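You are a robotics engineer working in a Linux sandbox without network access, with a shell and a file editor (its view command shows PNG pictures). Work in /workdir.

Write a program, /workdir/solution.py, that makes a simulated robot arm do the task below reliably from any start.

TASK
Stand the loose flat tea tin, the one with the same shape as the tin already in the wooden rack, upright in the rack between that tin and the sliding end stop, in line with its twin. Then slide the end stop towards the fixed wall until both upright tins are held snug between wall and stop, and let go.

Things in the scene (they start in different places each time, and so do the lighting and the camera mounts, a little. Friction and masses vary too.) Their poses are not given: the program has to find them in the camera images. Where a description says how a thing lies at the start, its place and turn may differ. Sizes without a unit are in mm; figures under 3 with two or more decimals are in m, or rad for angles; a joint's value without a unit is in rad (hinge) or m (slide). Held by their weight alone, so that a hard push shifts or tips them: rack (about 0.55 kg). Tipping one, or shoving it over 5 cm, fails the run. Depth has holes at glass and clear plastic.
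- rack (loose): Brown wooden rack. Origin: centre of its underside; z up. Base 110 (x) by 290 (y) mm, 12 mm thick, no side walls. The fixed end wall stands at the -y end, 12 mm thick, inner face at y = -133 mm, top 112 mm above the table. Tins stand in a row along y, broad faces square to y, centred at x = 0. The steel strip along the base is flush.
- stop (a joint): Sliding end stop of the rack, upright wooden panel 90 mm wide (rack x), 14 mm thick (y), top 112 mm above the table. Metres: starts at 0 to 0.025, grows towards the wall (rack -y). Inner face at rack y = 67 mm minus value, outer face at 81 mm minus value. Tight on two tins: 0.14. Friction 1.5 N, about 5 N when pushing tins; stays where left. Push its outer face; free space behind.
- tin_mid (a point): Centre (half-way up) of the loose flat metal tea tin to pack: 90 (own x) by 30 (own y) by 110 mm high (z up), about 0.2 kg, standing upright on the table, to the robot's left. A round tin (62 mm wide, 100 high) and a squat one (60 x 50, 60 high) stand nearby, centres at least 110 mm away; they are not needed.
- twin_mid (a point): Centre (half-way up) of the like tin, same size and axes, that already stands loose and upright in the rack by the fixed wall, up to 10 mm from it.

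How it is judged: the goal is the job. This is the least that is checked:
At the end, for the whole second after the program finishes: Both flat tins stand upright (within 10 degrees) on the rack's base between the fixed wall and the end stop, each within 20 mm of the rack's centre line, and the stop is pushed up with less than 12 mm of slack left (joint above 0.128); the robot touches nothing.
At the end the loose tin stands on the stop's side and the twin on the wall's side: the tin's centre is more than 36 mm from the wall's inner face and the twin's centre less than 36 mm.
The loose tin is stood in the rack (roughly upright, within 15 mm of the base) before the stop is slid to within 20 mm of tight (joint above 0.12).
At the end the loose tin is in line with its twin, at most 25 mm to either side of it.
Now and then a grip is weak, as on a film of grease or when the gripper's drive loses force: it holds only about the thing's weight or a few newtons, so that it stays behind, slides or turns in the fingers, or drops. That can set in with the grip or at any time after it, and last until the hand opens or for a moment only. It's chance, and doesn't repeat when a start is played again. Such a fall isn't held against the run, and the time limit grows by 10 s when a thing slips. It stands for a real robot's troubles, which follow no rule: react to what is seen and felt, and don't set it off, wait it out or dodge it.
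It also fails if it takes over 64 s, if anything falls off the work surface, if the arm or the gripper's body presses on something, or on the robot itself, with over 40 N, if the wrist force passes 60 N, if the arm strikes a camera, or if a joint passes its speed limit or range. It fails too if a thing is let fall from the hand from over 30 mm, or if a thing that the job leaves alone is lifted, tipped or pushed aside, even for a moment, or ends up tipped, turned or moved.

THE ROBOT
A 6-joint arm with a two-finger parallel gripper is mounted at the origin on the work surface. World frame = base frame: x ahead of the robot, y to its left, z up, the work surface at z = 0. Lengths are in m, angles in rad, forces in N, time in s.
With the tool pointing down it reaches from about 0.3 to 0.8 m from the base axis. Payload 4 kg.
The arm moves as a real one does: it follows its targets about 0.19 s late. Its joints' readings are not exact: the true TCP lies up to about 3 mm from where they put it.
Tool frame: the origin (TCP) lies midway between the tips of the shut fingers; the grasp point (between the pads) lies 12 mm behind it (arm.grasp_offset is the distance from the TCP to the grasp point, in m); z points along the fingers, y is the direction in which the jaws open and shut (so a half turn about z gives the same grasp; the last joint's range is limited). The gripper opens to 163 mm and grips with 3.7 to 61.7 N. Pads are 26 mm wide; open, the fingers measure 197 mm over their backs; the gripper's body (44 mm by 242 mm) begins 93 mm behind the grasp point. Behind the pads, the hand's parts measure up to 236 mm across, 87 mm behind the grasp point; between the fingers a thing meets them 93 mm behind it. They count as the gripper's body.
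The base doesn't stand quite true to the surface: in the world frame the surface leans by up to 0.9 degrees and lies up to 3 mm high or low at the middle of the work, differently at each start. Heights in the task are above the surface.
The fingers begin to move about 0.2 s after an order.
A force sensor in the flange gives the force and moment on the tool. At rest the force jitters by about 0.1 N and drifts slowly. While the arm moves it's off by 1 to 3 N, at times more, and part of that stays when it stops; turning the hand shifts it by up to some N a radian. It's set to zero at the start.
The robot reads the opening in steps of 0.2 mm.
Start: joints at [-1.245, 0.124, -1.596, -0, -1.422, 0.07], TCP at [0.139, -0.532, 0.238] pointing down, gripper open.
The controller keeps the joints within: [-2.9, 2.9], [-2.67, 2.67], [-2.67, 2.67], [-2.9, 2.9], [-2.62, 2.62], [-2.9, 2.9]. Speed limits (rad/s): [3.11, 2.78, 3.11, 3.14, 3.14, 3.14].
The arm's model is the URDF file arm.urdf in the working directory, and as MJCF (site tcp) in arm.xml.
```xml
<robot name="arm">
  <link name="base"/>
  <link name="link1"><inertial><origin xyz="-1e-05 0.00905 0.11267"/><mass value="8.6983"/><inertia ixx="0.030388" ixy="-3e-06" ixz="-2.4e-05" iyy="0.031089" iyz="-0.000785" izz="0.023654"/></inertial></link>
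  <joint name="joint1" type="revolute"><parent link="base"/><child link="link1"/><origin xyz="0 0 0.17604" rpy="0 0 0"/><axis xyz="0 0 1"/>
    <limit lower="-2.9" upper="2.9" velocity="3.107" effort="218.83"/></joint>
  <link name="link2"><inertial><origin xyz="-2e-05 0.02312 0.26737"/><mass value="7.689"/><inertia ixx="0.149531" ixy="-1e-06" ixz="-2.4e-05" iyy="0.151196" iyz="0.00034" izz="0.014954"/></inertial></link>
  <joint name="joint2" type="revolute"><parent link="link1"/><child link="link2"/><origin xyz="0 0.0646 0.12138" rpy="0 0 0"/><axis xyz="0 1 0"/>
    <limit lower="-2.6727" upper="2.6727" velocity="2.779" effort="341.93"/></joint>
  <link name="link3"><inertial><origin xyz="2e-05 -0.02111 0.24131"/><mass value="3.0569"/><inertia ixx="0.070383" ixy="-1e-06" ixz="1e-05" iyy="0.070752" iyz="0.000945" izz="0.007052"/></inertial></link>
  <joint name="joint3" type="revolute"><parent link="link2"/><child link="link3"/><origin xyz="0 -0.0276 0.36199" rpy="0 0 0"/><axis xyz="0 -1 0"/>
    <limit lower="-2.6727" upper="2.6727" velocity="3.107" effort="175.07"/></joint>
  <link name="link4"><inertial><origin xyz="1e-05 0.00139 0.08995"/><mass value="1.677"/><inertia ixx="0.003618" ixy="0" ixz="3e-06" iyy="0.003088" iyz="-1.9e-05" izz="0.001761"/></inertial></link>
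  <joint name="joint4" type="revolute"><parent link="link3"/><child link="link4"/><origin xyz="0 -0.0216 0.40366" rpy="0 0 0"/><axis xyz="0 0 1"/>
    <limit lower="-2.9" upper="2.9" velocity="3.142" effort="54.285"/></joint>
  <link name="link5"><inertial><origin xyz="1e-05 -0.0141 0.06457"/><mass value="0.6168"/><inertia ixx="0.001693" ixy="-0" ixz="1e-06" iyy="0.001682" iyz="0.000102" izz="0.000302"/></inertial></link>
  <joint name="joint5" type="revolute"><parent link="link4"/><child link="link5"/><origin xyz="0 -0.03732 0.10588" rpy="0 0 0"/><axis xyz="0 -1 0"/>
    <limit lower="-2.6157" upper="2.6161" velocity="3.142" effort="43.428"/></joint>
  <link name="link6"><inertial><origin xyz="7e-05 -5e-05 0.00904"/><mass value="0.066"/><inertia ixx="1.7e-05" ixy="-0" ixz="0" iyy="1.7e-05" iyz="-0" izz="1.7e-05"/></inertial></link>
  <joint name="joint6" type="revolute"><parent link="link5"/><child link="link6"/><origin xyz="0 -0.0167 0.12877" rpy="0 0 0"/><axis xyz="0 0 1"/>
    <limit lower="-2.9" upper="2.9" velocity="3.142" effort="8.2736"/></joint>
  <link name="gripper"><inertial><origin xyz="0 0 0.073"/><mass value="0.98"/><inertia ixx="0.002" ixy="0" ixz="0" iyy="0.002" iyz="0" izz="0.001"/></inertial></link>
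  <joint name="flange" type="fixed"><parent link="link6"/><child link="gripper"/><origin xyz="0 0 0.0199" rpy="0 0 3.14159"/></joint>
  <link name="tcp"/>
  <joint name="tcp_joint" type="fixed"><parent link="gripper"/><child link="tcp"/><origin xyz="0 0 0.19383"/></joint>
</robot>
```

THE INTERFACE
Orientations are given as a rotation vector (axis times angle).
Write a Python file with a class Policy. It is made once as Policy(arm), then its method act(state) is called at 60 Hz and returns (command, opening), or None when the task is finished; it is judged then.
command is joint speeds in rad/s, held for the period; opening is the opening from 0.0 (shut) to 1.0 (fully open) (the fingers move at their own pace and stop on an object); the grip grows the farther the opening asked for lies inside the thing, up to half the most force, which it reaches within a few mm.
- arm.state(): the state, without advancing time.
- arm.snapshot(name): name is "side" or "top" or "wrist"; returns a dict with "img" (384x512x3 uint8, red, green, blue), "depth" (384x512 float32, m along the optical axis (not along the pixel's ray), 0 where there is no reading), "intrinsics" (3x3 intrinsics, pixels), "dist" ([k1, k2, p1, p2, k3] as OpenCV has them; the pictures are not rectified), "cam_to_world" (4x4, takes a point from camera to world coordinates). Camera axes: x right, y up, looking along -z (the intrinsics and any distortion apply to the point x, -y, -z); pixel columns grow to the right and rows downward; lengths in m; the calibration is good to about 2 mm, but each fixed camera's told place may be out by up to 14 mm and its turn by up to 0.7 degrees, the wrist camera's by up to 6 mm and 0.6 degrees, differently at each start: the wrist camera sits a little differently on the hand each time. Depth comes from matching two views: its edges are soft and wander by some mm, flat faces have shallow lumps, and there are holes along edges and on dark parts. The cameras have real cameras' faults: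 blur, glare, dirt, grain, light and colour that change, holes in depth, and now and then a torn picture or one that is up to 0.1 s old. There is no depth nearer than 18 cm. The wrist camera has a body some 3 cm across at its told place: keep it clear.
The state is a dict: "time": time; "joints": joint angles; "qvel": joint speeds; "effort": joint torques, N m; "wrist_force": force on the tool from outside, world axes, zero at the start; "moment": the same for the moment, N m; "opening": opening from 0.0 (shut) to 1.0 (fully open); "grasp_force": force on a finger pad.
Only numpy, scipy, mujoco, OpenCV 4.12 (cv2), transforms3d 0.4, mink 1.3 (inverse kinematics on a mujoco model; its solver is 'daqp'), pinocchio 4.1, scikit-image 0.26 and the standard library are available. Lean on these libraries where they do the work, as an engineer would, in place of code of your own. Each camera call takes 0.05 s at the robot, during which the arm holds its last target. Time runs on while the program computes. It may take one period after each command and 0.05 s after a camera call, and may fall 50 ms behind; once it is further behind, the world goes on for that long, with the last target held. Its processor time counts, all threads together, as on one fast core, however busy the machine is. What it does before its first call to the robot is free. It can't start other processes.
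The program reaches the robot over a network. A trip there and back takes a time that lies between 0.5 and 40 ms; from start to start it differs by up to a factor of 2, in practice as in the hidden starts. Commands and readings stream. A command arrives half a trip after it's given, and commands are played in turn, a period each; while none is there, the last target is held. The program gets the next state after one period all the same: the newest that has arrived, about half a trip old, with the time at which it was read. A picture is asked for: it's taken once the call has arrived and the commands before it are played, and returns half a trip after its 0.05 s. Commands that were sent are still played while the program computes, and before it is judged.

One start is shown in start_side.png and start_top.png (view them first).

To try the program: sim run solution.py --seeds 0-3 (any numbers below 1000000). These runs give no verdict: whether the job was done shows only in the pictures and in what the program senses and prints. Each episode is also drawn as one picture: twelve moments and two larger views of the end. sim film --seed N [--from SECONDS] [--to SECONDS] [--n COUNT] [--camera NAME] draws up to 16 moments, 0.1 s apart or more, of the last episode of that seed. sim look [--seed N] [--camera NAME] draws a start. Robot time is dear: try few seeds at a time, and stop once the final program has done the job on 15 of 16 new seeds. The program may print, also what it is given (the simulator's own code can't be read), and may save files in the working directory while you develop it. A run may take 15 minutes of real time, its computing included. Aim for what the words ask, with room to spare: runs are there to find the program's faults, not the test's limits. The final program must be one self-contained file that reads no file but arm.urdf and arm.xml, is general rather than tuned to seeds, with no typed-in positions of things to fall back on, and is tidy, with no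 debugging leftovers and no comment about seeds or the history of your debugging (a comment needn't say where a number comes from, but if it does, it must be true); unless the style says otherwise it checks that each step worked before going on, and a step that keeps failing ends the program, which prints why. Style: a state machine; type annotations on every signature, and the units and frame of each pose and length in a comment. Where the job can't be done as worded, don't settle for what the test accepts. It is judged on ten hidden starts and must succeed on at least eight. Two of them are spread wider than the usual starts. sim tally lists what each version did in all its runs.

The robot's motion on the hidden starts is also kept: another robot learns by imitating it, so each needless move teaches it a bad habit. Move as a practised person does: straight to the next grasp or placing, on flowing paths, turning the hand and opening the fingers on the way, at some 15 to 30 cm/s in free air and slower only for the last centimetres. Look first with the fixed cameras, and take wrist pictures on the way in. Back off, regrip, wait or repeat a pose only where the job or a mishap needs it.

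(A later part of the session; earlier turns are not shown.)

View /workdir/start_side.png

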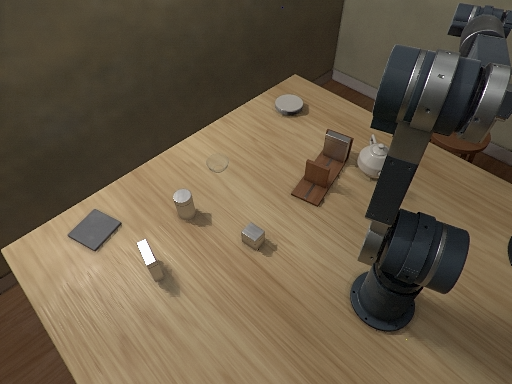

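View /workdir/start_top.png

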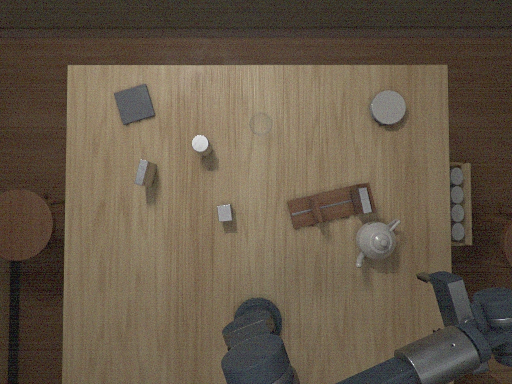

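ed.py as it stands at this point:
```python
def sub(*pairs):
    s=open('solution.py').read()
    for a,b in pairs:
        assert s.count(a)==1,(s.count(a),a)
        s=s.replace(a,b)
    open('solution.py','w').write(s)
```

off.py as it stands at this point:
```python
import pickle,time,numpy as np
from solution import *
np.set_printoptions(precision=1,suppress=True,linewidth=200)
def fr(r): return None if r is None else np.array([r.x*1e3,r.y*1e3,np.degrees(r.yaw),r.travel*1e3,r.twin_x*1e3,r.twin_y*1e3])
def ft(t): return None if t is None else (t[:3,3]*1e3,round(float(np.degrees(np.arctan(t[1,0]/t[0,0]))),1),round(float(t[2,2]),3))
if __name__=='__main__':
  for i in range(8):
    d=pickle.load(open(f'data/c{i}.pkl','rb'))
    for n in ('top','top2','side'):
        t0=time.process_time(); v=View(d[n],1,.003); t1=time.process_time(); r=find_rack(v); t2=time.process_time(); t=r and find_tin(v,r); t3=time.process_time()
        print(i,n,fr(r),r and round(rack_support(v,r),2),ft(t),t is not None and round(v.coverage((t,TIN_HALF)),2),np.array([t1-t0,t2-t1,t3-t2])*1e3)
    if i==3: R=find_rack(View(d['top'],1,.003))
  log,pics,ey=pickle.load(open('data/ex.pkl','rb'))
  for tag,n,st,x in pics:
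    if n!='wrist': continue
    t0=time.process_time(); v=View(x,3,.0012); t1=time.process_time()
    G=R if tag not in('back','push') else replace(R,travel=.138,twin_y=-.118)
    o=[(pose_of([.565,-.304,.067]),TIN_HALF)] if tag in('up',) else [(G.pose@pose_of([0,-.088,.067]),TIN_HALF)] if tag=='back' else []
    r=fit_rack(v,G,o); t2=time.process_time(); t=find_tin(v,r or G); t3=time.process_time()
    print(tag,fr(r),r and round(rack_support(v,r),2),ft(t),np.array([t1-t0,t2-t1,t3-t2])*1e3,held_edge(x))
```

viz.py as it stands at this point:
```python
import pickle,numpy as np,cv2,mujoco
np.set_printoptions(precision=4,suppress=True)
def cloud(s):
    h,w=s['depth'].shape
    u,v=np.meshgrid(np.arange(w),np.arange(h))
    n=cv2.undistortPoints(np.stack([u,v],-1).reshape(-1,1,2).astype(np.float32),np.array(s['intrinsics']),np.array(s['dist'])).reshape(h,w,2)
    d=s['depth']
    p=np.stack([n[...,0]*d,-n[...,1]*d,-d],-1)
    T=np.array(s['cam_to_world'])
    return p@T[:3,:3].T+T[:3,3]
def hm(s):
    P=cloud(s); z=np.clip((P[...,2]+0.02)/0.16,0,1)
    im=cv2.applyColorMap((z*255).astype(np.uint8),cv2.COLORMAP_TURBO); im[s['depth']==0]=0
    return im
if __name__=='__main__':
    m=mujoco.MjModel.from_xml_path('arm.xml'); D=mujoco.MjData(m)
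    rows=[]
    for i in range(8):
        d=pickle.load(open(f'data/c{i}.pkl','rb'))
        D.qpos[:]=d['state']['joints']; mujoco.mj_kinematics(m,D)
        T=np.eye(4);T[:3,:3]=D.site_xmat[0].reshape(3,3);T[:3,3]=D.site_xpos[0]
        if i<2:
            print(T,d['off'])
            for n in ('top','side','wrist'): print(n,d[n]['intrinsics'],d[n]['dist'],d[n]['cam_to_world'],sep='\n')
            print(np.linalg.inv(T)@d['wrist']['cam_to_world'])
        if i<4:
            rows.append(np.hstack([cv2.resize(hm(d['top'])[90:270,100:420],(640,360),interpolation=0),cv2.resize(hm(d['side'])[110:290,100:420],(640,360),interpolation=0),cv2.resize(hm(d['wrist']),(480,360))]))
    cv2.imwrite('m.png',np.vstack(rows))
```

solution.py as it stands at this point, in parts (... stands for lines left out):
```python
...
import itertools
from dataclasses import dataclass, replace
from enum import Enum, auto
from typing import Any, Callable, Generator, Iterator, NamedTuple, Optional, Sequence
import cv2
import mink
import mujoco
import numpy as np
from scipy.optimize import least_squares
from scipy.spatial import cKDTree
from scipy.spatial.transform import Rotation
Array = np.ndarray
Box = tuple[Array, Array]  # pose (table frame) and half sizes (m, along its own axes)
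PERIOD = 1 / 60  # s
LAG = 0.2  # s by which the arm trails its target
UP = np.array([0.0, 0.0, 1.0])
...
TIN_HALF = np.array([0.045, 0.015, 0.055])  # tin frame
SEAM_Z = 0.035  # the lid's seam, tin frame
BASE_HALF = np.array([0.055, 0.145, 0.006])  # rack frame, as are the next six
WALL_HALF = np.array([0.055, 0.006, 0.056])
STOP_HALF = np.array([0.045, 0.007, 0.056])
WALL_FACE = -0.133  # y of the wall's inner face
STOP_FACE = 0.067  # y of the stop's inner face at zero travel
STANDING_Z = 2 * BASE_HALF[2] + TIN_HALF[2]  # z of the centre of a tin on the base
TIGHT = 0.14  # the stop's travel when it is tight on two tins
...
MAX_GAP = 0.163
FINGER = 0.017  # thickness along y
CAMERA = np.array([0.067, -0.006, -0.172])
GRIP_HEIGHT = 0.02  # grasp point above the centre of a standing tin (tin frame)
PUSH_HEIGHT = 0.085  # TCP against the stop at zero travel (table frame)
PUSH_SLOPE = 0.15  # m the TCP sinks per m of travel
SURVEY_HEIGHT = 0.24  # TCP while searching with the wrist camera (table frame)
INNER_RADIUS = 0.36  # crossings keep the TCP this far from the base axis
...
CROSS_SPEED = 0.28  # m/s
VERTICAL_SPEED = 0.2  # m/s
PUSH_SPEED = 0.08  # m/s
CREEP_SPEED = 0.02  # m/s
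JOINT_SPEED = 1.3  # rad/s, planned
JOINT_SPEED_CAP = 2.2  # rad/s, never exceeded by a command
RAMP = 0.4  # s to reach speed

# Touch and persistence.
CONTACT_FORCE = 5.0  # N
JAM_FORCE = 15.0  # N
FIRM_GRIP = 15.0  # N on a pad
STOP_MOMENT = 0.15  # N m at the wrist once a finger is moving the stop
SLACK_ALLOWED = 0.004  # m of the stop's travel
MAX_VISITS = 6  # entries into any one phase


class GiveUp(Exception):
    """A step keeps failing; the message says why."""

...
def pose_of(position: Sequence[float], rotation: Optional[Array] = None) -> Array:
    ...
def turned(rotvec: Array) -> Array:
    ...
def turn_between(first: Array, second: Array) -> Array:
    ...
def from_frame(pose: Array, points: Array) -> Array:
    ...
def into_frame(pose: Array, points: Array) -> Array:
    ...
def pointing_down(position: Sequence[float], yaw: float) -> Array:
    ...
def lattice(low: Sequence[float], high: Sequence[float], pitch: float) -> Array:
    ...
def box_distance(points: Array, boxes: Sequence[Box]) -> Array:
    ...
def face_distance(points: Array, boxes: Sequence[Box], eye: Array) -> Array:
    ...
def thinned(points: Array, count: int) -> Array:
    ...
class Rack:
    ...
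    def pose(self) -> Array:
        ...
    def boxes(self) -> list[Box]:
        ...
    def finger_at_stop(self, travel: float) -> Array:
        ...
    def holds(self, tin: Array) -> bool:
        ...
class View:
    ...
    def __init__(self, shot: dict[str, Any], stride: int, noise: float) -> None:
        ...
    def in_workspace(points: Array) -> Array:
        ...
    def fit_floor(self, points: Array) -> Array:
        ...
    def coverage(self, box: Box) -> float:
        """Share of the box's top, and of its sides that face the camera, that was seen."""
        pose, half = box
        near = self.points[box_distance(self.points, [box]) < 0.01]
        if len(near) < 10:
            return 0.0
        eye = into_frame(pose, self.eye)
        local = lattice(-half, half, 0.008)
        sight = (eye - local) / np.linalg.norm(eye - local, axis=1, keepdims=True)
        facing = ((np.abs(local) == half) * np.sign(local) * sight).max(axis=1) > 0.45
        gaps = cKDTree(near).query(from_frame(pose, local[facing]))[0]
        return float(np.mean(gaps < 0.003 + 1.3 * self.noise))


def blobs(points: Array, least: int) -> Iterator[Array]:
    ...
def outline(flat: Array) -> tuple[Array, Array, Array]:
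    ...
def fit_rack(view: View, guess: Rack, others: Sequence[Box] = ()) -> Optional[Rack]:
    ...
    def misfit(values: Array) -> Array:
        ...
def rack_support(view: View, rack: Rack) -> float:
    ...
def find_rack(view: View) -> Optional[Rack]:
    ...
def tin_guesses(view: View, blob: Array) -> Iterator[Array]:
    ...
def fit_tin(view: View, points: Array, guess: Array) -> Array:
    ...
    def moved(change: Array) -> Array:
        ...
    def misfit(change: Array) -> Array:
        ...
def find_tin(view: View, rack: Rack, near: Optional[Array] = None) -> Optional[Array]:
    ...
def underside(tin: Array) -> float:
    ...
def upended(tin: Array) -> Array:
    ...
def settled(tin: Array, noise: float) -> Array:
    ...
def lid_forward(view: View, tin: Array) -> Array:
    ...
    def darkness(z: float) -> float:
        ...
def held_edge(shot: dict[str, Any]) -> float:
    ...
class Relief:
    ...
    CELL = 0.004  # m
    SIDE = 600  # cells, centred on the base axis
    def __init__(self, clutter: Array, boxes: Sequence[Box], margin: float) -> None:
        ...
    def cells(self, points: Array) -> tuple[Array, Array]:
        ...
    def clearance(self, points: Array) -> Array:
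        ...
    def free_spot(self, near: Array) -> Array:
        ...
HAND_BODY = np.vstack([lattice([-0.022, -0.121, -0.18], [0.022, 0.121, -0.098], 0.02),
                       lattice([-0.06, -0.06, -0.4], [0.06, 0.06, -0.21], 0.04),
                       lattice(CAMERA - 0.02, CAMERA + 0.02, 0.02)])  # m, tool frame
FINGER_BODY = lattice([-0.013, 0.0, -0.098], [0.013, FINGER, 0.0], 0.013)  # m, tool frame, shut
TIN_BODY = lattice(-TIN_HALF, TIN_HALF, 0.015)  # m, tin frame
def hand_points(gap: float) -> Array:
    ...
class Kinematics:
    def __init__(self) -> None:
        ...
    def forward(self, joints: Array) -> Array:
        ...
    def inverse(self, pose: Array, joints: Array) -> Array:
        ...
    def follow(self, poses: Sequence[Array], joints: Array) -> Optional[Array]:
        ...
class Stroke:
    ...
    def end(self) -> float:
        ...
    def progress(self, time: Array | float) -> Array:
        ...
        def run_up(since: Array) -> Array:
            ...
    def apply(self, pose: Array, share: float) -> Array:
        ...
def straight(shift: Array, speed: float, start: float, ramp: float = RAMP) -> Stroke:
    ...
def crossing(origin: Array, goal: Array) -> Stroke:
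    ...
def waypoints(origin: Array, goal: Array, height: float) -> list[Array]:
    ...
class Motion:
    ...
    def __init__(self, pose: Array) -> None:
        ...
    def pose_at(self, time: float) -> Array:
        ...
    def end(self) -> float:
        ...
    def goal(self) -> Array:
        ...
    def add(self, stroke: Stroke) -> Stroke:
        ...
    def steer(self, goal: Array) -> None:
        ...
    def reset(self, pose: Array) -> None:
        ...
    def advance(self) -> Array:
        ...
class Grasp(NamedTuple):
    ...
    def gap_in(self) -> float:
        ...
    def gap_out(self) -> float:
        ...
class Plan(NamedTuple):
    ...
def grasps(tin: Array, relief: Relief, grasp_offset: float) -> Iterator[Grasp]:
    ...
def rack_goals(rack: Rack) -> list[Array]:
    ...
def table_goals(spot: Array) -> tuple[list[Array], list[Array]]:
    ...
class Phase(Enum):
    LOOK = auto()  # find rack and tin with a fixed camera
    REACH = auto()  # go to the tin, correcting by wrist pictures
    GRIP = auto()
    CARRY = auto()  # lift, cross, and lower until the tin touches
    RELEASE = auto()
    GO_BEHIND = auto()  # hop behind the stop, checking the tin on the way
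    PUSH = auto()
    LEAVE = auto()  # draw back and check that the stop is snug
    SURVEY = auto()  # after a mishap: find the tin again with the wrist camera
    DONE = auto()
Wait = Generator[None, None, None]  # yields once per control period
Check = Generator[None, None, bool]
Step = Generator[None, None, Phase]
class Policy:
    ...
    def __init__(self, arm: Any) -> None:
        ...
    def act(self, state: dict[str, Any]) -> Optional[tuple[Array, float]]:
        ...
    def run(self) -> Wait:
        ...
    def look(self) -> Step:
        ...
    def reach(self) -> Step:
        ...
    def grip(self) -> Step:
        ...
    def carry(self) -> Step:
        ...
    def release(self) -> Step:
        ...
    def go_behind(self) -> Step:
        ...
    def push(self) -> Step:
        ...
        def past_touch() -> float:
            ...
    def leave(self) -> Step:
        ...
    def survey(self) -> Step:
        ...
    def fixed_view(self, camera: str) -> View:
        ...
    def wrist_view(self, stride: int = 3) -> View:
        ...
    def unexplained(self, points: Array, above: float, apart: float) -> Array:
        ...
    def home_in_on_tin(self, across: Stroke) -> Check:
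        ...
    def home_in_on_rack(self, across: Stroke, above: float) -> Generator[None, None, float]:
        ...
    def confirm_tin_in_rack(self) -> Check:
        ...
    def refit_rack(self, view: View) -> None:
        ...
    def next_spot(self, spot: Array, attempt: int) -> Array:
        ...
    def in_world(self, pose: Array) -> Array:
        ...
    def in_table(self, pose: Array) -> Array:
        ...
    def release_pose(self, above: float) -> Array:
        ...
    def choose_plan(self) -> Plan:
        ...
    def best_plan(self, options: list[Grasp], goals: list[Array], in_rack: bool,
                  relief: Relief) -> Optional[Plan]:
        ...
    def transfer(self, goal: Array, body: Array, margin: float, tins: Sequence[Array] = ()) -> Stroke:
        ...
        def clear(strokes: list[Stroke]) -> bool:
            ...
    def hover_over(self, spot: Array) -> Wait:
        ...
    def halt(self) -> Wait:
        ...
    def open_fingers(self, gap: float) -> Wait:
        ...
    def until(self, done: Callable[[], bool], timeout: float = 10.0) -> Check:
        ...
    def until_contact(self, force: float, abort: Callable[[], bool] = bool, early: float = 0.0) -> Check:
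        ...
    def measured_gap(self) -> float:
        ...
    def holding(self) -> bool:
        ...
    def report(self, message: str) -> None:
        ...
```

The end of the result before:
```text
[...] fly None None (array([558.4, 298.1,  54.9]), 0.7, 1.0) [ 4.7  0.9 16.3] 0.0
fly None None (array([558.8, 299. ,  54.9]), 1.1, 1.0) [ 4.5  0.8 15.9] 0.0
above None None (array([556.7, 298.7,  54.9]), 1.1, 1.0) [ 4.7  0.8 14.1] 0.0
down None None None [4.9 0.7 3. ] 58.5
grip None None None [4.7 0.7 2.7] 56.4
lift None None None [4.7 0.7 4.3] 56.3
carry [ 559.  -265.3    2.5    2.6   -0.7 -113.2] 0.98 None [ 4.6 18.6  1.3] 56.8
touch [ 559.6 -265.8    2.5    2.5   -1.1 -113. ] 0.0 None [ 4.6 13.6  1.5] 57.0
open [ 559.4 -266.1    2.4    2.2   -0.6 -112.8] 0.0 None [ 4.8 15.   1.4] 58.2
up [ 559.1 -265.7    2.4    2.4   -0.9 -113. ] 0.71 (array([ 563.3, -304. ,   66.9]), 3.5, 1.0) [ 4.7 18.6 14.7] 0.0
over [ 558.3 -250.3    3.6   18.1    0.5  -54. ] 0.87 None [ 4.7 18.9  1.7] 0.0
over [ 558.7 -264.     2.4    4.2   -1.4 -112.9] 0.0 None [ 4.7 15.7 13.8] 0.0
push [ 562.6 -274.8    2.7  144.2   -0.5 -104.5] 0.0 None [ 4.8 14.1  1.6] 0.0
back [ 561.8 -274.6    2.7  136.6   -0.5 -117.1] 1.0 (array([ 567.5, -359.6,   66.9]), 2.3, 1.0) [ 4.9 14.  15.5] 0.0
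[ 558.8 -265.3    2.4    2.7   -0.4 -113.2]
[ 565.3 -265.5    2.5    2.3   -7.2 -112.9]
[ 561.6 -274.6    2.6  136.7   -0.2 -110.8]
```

```bash
cd /workdir; python - <<'E'
from ed import sub
sub(("gaps < 0.003 + 1.3 * self.noise","gaps < 0.0015 + 2.7 * self.noise"),
("box_distance(self.points, [box]) < 0.01]","box_distance(self.points, [box]) < 0.012]"),
("SLACK_ALLOWED = 0.004","SLACK_ALLOWED = 0.005"))
E
OMP_NUM_THREADS=1 OPENBLAS_NUM_THREADS=1 python off.py | head -24
cat > wrap.py <<'E'

# ---- development wrapper
import pickle as _pk, time as _tm
class _Arm:
    def __init__(s,a,p): s.a=a; s.p=p; s.grasp_offset=a.grasp_offset; s.pics=[]
    def state(s): return s.a.state()
    def snapshot(s,n):
        x=s.a.snapshot(n); s.pics.append((s.p.ph,n,s.p.state,x,getattr(s.p,'rack',None) and tuple(vars(s.p.rack).values()),getattr(s.p,'tin',None))); return x
_P=Policy
class Policy(_P):
    def __init__(s,arm):
        s.ph=''; s.log=[]; s.marks=[]; s.t_ph=0; s.hook_state={}
        for n in 'look reach grip carry release go_behind push leave survey'.split():
            def mk(n,f):
                def g():
                    s.ph=n; s.t_ph=s.state['time']; s.marks.append('%s@%.1f'%(n,s.t_ph))
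                    r=yield from f()
                    if n=='survey': print('   survey tin',np.round(s.tin[:3,3]*1e3),'z',np.round(s.tin[:3,2],2),'y',np.round(s.tin[:3,1],2),'travel %.3f'%s.rack.travel,'plan',s.plan.in_rack,np.round(s.plan.grasp.tool[:3,1:].T,3).tolist())
                    return r
                return g
            setattr(s,n,mk(n,getattr(s,n)))
        _P.__init__(s,_Arm(arm,s))
    def act(s,st):
        t0=_tm.process_time()
        try: r=_P.act(s,st)
        except Exception:
            import traceback; print(traceback.format_exc()); r=None
        if r is not None: r=hook(s,st,r)
        s.log.append((s.ph,st,s.motion.pose_at(s.motion.clock),s.tool,s.gap,_tm.process_time()-t0))
        if r is None:
            s.ph='end'; s.arm.snapshot('wrist')
            fn='data/r%d.pkl'%(_tm.time_ns()//1000%10**9); _pk.dump((s.log,s.arm.pics),open(fn,'wb')); print(fn,' '.join(s.marks))
        return r
def hook(s,st,r): return r
E
cat > go.sh <<'E'
#!/bin/bash
# go.sh seeds [hookfile]
cat solution.py wrap.py $2 > dev.py; sim run dev.py --seeds $1 | tee last.txt
python - <<'P'
import re,os
s=None
for l in open('last.txt'):
    m=re.match(r'seed (\d+):',l)
    if m: s=m[1]
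    m=re.search(r'data/r\d+\.pkl',l)
    if m: os.replace(m[0],f'data/s{s}.pkl')
P
E
chmod +x go.sh; ./go.sh 0-3
```

```text
0 top [ 535.6 -174.3  -17.6   24.2    8.1 -111.8] 0.98 (array([615.9, 281.9,  54.1]), 50.1, 1.0) 0.78 [31.3 34.2 47.3]
0 top2 [ 536.5 -173.4  -16.9   23.7    6.6 -113.2] 0.96 (array([615.8, 280.9,  53.6]), 52.2, 0.987) 0.8 [28.4 34.9 49.3]
0 side [ 526.4 -174.   -16.8   19.8    3.7 -112.6] 0.96 (array([602. , 277.2,  54.9]), 52.1, 1.0) 0.98 [26.8 33.  48.2]
1 top [ 530.5 -207.2   16.3   11.2   -3.1 -111.4] 1.0 (array([537. ,  78.9,  53.8]), -21.2, 1.0) 0.72 [26.8 36.7 48.3]
1 top2 [ 530.  -210.4   18.1    8.9   -5.3 -108.3] 0.92 (array([537. ,  78.4,  53.3]), -26.8, 1.0) 0.74 [26.1 44.7 48.3]
1 side [ 537.8 -233.    14.7    8.9    1.  -112.6] 0.94 (array([536.9,  47.8,  54.8]), -24.0, 1.0) 0.87 [27.5 33.  49.1]
2 top [ 624.6 -202.6  -14.7   17.2    4.5 -117.2] 1.0 (array([627.4, 180.1,  53.1]), 2.0, 1.0) 0.94 [26.2 29.7 45.8]
2 top2 [ 626.  -204.2  -14.2   17.2    0.7 -115.9] 1.0 (array([631.8, 180.3,  52.9]), 0.5, 1.0) 0.88 [25.6 33.9 45.6]
2 side [ 632.4 -190.3  -12.8   16.7   -2.1 -114.5] 0.85 (array([632.8, 188.2,  54.4]), -0.2, 1.0) 0.91 [25.8 33.2 46.5]
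3 top [ 564.  -274.3    2.6    2.4   -1.4 -112.9] 0.96 (array([563.7, 290.1,  54.2]), 2.1, 1.0) 0.97 [25.8 35.  46.2]
3 top2 [ 565.5 -272.6    3.6    4.5   -3.5 -113.9] 1.0 (array([563.6, 291.8,  53.8]), 2.1, 1.0) 0.92 [26.  31.7 45.7]
3 side [ 565.1 -262.2    2.4    3.6   -2.  -113.4] 0.97 (array([561.8, 297.8,  55.3]), 0.8, 1.0) 1.0 [26.3 31.7 27.9]
4 top [ 549.5 -243.9  -13.    19.2   -1.9 -110.5] 0.88 (array([631.9, 135.2,  52.2]), 2.2, 1.0) 0.77 [27.  33.3 49.6]
4 top2 [ 548.1 -242.8  -13.2   20.2   -0.7 -112. ] 0.96 (array([632.1, 134.7,  53.4]), 2.2, 1.0) 0.82 [26.3 32.7 56.1]
4 side [ 563.8 -243.9  -12.9   21.    -1.7 -116.4] 0.97 (array([635.1, 127.1,  55.5]), -1.7, 1.0) 0.9 [25.3 32.9 69. ]
5 top [ 495.   -90.2   -8.4    3.9    3.1 -113.6] 1.0 (array([480.6, 422.7,  53.4]), -8.5, 1.0) 0.82 [24.7 69.3 55.4]
5 top2 [ 495.7  -89.3   -9.5    8.1    3.4 -115.9] 0.71 (array([482.1, 422.9,  53.4]), -7.6, 1.0) 0.86 [25.8 64.  46.1]
5 side [ 500.7  -85.4   -7.3    7.    -1.6 -116.5] 0.88 (array([477.6, 418.5,  55.8]), -6.6, 1.0) 0.93 [26.3 70.8 27. ]
6 top [ 518.3 -236.9   -5.6   25.3    0.1 -110.4] 0.92 (array([558.9,  86. ,  52.4]), -20.3, 1.0) 0.77 [27.7 34.  47.3]
6 top2 [ 519.4 -237.5   -4.1   25.8    0.5 -109.4] 1.0 None False [27.1 36.4 48.9]
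6 side [ 521.8 -222.9   -4.8   25.5    3.9 -110.8] 0.92 (array([561.4, 100.4,  53. ]), -17.7, 1.0) 0.92 [27.3 34.9 49.2]
7 top [ 654.9 -132.1   -9.5   11.7    5.3 -116.3] 0.79 (array([548. ,  62. ,  55.2]), -38.4, 1.0) 0.72 [25.7 66.3 48.5]
7 top2 [ 654.6 -132.5   -9.8   10.6    6.7 -115.3] 0.92 (array([544.7,  62.9,  53.9]), -42.3, 1.0) 0.77 [26.1 68.1 48.9]
7 side [ 659.1 -121.9  -10.5    5.8    6.9 -116.2] 1.0 (array([538.1,  71.6,  50.8]), -35.6, 1.0) 0.82 [25.9 56.8 65. ]
seed 0: ran (15.46 s, 0.09 s of it while the program computed)
  peaks (forces smoothed over 0.04 s; joint_speed as a share of its limit): {'wrist_N': 22.17, 'joint_speed': 0.23}
  printed:
     14.1 s: both tins stand in the rack; slack at the stop -0.5 mm
    data/r733761936.pkl look@0.0 reach@0.0 grip@4.4 carry@4.9 release@8.2 go_behind@8.5 push@10.0 leave@12.8
seed 1: ran (14.14 s, 0.1 s of it while the program computed)
  peaks (forces smoothed over 0.04 s; joint_speed as a share of its limit): {'wrist_N': 22.62, 'joint_speed': 0.37}
  printed:
     12.7 s: both tins stand in the rack; slack at the stop -0.8 mm
    data/r734483697.pkl look@0.0 reach@0.0 grip@3.7 carry@4.1 release@6.7 go_behind@7.0 push@8.5 leave@11.5
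seed 2: ran (15.44 s, 0.1 s of it while the program computed)
  peaks (forces smoothed over 0.04 s; joint_speed as a share of its limit): {'wrist_N': 27.3, 'joint_speed': 0.22}
  printed:
      6.3 s: the tin has slid about 5 mm in the fingers
     14.0 s: both tins stand in the rack; slack at the stop 0.2 mm
    data/r734784918.pkl look@0.0 reach@0.0 grip@4.0 carry@4.5 release@8.1 go_behind@8.3 push@9.9 leave@12.8
seed 3: ran (15.97 s, 0.09 s of it while the program computed)
  peaks (forces smoothed over 0.04 s; joint_speed as a share of its limit): {'wrist_N': 24.25, 'joint_speed': 0.24}
  printed:
     14.6 s: both tins stand in the rack; slack at the stop -0.1 mm
    data/r734321773.pkl look@0.0 reach@0.0 grip@4.2 carry@4.7 release@8.5 go_behind@8.7 push@10.3 leave@13.3
seed 0 drawn, picture: /workdir/pics/film_13_0.png
seed 1 drawn, picture: /workdir/pics/film_13_1.png
seed 2 drawn, picture: /workdir/pics/film_13_2.png
seed 3 drawn, picture: /workdir/pics/film_13_3.png
4 run
```

```bash
cd /workdir; cat > plot.py <<'E'
import sys,pickle,numpy as np,cv2
def panel(t,ys,lo,hi,name,marks,W=1800,H=190):
    im=np.full((H,W,3),255,np.uint8); X=lambda t_:(np.asarray(t_)/t[-1]*(W-1)).astype(int); Y=lambda y:((hi-np.clip(y,lo,hi))/(hi-lo)*(H-1)).astype(int)
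    for g in np.linspace(lo,hi,5): cv2.line(im,(0,int(Y(g))),(W,int(Y(g))),(220,)*3); cv2.putText(im,'%.3g'%g,(0,int(Y(g))+10),0,.4,(0,0,0))
    for tt,n in marks: cv2.line(im,(int(X(tt)),0),(int(X(tt)),H),(180,)*3); cv2.putText(im,n,(int(X(tt)),H-4),0,.4,(0,0,0))
    for y,c in zip(ys,[(0,0,220),(0,160,0),(220,0,0),(0,0,0)]): cv2.polylines(im,[np.c_[X(t),Y(np.asarray(y))].astype(np.int32)],False,c,1,cv2.LINE_AA)
    cv2.putText(im,name,(60,14),0,.5,(0,0,0)); return im
out=[]
for s in sys.argv[1:]:
    log,pics=pickle.load(open(f'data/s{s}.pkl','rb'))
    t=np.array([l[1]['time'] for l in log]); P=np.array([l[3][:3,3] for l in log])
    marks=[(t[i],'%s %.1f'%(log[i][0],t[i])) for i in range(1,len(log)) if log[i][0]!=log[i-1][0]]
    k=2; V=np.zeros_like(P); V[k:-k]=(P[2*k:]-P[:-2*k])/np.maximum(t[2*k:]-t[:-2*k],1e-3)[:,None]
    F=np.array([l[1]['wrist_force'] for l in log]); M=np.array([l[1]['moment'] for l in log])
    out+=[panel(t,[np.hypot(V[:,0],V[:,1]),V[:,2],P[:,2],np.linalg.norm(V,axis=1)],-.2,.4,f'seed {s} vxy vz z |v|',marks),
      panel(t,[*F.T,[l[1]['grasp_force']/2 for l in log]],-10,30,'F grip/2',marks),panel(t,[*M.T,[l[1]['opening'] for l in log]],-.5,1.5,'M opening',marks)]
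    print(s,'slow ticks',[(round(l[1]['time'],1),int(l[5]*1e3)) for l in log if l[5]>.015],'median ms',np.median([l[5] for l in log])*1e3)
cv2.imwrite('m.png',np.vstack(out))
E
python plot.py 0 1 2
cat > pics.py <<'E'
import sys
from off import *
from viz import hm
W=[]
for s in sys.argv[1:]:
    log,pics=pickle.load(open(f'data/s{s}.pkl','rb'))
    for ph,n,st,x,r,t in pics:
        if n!='wrist': continue
        v=View(x,3,.0012); R=Rack(*r); r2=fit_rack(v,R,[(t,TIN_HALF)] if ph in('go_behind','leave','end') else ())
        print(s,ph,'%.2f'%st['time'],'prior',fr(R),'fit',fr(r2),ft(find_tin(v,r2 or R,t[:3,3])),'edge %.1f'%held_edge(x))
        im=np.hstack([x['img'][...,::-1],hm(x)]).copy(); cv2.putText(im,f'{s} {ph} %.1f'%st['time'],(5,20),0,.7,(255,255,255),2); W.append(cv2.resize(im,None,fx=.46,fy=.46))
while len(W)%4: W.append(W[0]*0)
cv2.imwrite('m2.png',np.vstack([np.hstack(W[i:i+4]) for i in range(0,len(W),4)]))
E
python pics.py 0 1 2 3
```

View /workdir/m.png

View /workdir/m2.png

```text
0 slow ticks [(0.0, 147), (3.3, 18), (3.6, 17), (6.9, 25), (9.1, 19), (14.1, 34)] median ms 0.0
1 slow ticks [(0.0, 162), (2.6, 25), (2.9, 18), (5.5, 26), (7.7, 24), (12.7, 32)] median ms 0.0
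2 slow ticks [(0.0, 156), (3.0, 24), (3.3, 20), (6.3, 31), (9.0, 23), (14.0, 38)] median ms 0.0
0 reach 3.33 prior [ 535.6138 -174.3056  -17.5539   24.1832    8.097  -111.7781] fit None (array([604.5548, 272.7007,  54.4958]), 52.0, 1.0) edge 1.6
0 reach 3.63 prior [ 524.3181 -183.5087  -17.5539   24.1832    8.097  -111.7781] fit None (array([603.875 , 274.152 ,  54.5824]), 53.1, 1.0) edge 0.0
0 grip 4.88 prior [ 523.6382 -182.0574  -17.5539   24.1832    8.097  -111.7781] fit None None edge 57.8
0 carry 6.92 prior [ 523.6382 -182.0574  -17.5539   24.1832    8.097  -111.7781] fit [ 523.2297 -176.4877  -17.1957   22.1897    3.2697 -112.6327] None edge 58.2
0 go_behind 9.14 prior [ 523.2297 -176.4877  -17.1957   22.1897    3.2697 -112.6327] fit [ 524.249  -176.6085  -16.9236   21.133     2.745  -112.4693] (array([ 514.8635, -215.0883,   66.4953]), -16.7, 1.0) edge 0.0
0 leave 14.06 prior [ 524.249  -176.6085  -16.9236  140.        2.745  -118.    ] fit [ 524.5566 -178.4621  -16.9833  140.4696    2.7813 -116.0918] (array([ 502.4532, -259.6097,   66.3675]), -17.0, 1.0) edge 0.0
0 end 14.06 prior [ 524.5566 -178.4621  -16.9833  140.4696    2.7813 -116.0918] fit [ 524.224  -178.4198  -16.9165  140.4349    2.6897 -116.9193] (array([ 500.6328, -264.1745,   66.5322]), -16.7, 1.0) edge 0.0
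1 reach 2.57 prior [ 530.4823 -207.1883   16.2839   11.1864   -3.1422 -111.4194] fit [ 535.0855 -214.6683   15.129    19.792    -3.1422 -111.4194] (array([541.9612,  58.1629,  54.6721]), -25.6, 1.0) edge 0.0
1 reach 2.88 prior [ 535.4417 -227.9419   16.2839   11.1864   -3.1422 -111.4194] fit [ 537.8102 -226.1252   15.2       7.6083   -3.1422 -111.4194] (array([539.9624,  59.3307,  54.7495]), -25.6, 1.0) edge 0.0
1 grip 4.11 prior [ 533.4428 -226.7742   16.2839   11.1864   -3.1422 -111.4194] fit None None edge 42.5
1 carry 5.46 prior [ 533.4428 -226.7742   16.2839   11.1864   -3.1422 -111.4194] fit [ 535.4714 -227.1484   15.2161   11.1864   -1.1508 -110.377 ] None edge 42.8
1 go_behind 7.68 prior [ 535.4714 -227.1484   15.2161   11.1864   -1.1508 -110.377 ] fit [ 535.3005 -228.6542   14.9913    8.673    -0.0225 -110.587 ] (array([ 539.2872, -247.5858,   66.6553]), 14.7, 1.0) edge 0.0
1 leave 12.73 prior [ 535.3005 -228.6542   14.9913  140.       -0.0225 -118.    ] fit [ 535.4748 -230.2414   14.9182  140.7713   -0.1693 -116.7146] (array([ 557.3516, -311.4256,   66.4913]), 15.0, 1.0) edge 0.0
1 end 12.73 prior [ 535.4748 -230.2414   14.9182  140.7713   -0.1693 -116.7146] fit [ 535.313  -230.3364   14.9275  140.7416   -0.2216 -116.4948] (array([ 559.2279, -316.1387,   66.6324]), 14.9, 1.0) edge 0.0
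2 reach 3.03 prior [ 624.6474 -202.648   -14.6787   17.1864    4.5144 -117.1917] fit [ 605.8303 -203.0253  -14.6855   21.3022    4.5144 -117.1917] (array([609.9517, 171.6753,  55.0391]), -0.2, 1.0) edge 0.0
2 reach 3.34 prior [ 607.1669 -211.0342  -14.6787   17.1864    4.5144 -117.1917] fit [ 602.5013 -209.2713  -15.0139   14.5603    4.5144 -117.1917] (array([610.8285, 171.9209,  55.0345]), -0.0, 1.0) edge 0.0
2 grip 4.49 prior [ 608.0437 -210.7887  -14.6787   17.1864    4.5144 -117.1917] fit None None edge 55.4
2 carry 6.26 prior [ 608.0437 -210.7887  -14.6787   17.1864    4.5144 -117.1917] fit [ 606.7907 -208.4427  -15.4504   15.7476    1.518  -115.9224] None edge 57.7
2 go_behind 9.02 prior [ 606.7907 -208.4427  -15.4504   15.7476    1.518  -115.9224] fit [ 606.4531 -207.2962  -15.1542   15.2792    2.2387 -115.6733] (array([ 595.2727, -251.6162,   67.0206]), -15.7, 1.0) edge 0.0
2 leave 14.03 prior [ 606.4531 -207.2962  -15.1542  140.        2.2387 -118.    ] fit [ 606.2238 -210.8566  -15.0806  139.8363    1.4737 -116.368 ] (array([ 582.8849, -295.8452,   67.1198]), -15.2, 1.0) edge 0.0
2 end 14.03 prior [ 606.2238 -210.8566  -15.0806  139.8363    1.4737 -116.368 ] fit [ 606.0124 -210.471   -15.1878  139.9329    2.68   -118.0827] (array([ 583.2353, -295.942 ,   67.077 ]), -15.0, 1.0) edge 0.0
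3 reach 3.26 prior [ 564.0168 -274.2715    2.6243    2.3757   -1.4031 -112.8687] fit None (array([557.87  , 297.8874,  54.9361]), 0.6, 1.0) edge 0.0
3 reach 3.57 prior [ 558.1772 -266.4609    2.6243    2.3757   -1.4031 -112.8687] fit None (array([557.4487, 297.7014,  54.9632]), 0.4, 1.0) edge 0.0
3 grip 4.70 prior [ 557.756  -266.647     2.6243    2.3757   -1.4031 -112.8687] fit None None edge 54.4
3 carry 7.25 prior [ 557.756  -266.647     2.6243    2.3757   -1.4031 -112.8687] fit [ 558.2989 -265.8751    2.7252    4.7058   -2.3314 -112.7567] None edge 54.1
3 go_behind 9.42 prior [ 558.2989 -265.8751    2.7252    4.7058   -2.3314 -112.7567] fit [ 558.4575 -265.5734    2.4785    2.5409   -0.6105 -113.1192] (array([ 558.6918, -291.543 ,   66.8421]), 3.2, 1.0) edge 0.0
3 leave 14.57 prior [ 558.4575 -265.5734    2.4785  140.       -0.6105 -118.    ] fit [ 559.7367 -269.1156    2.4019  140.0756   -1.178  -116.0303] (array([ 563.3461, -357.6894,   66.8232]), 1.8, 1.0) edge 0.0
3 end 14.57 prior [ 559.7367 -269.1156    2.4019  140.0756   -1.178  -116.0303] fit [ 558.8673 -268.9293    2.3017  140.3156   -0.0122 -117.3341] (array([ 561.3136, -357.3662,   66.9356]), 1.9, 1.0) edge 0.0
```

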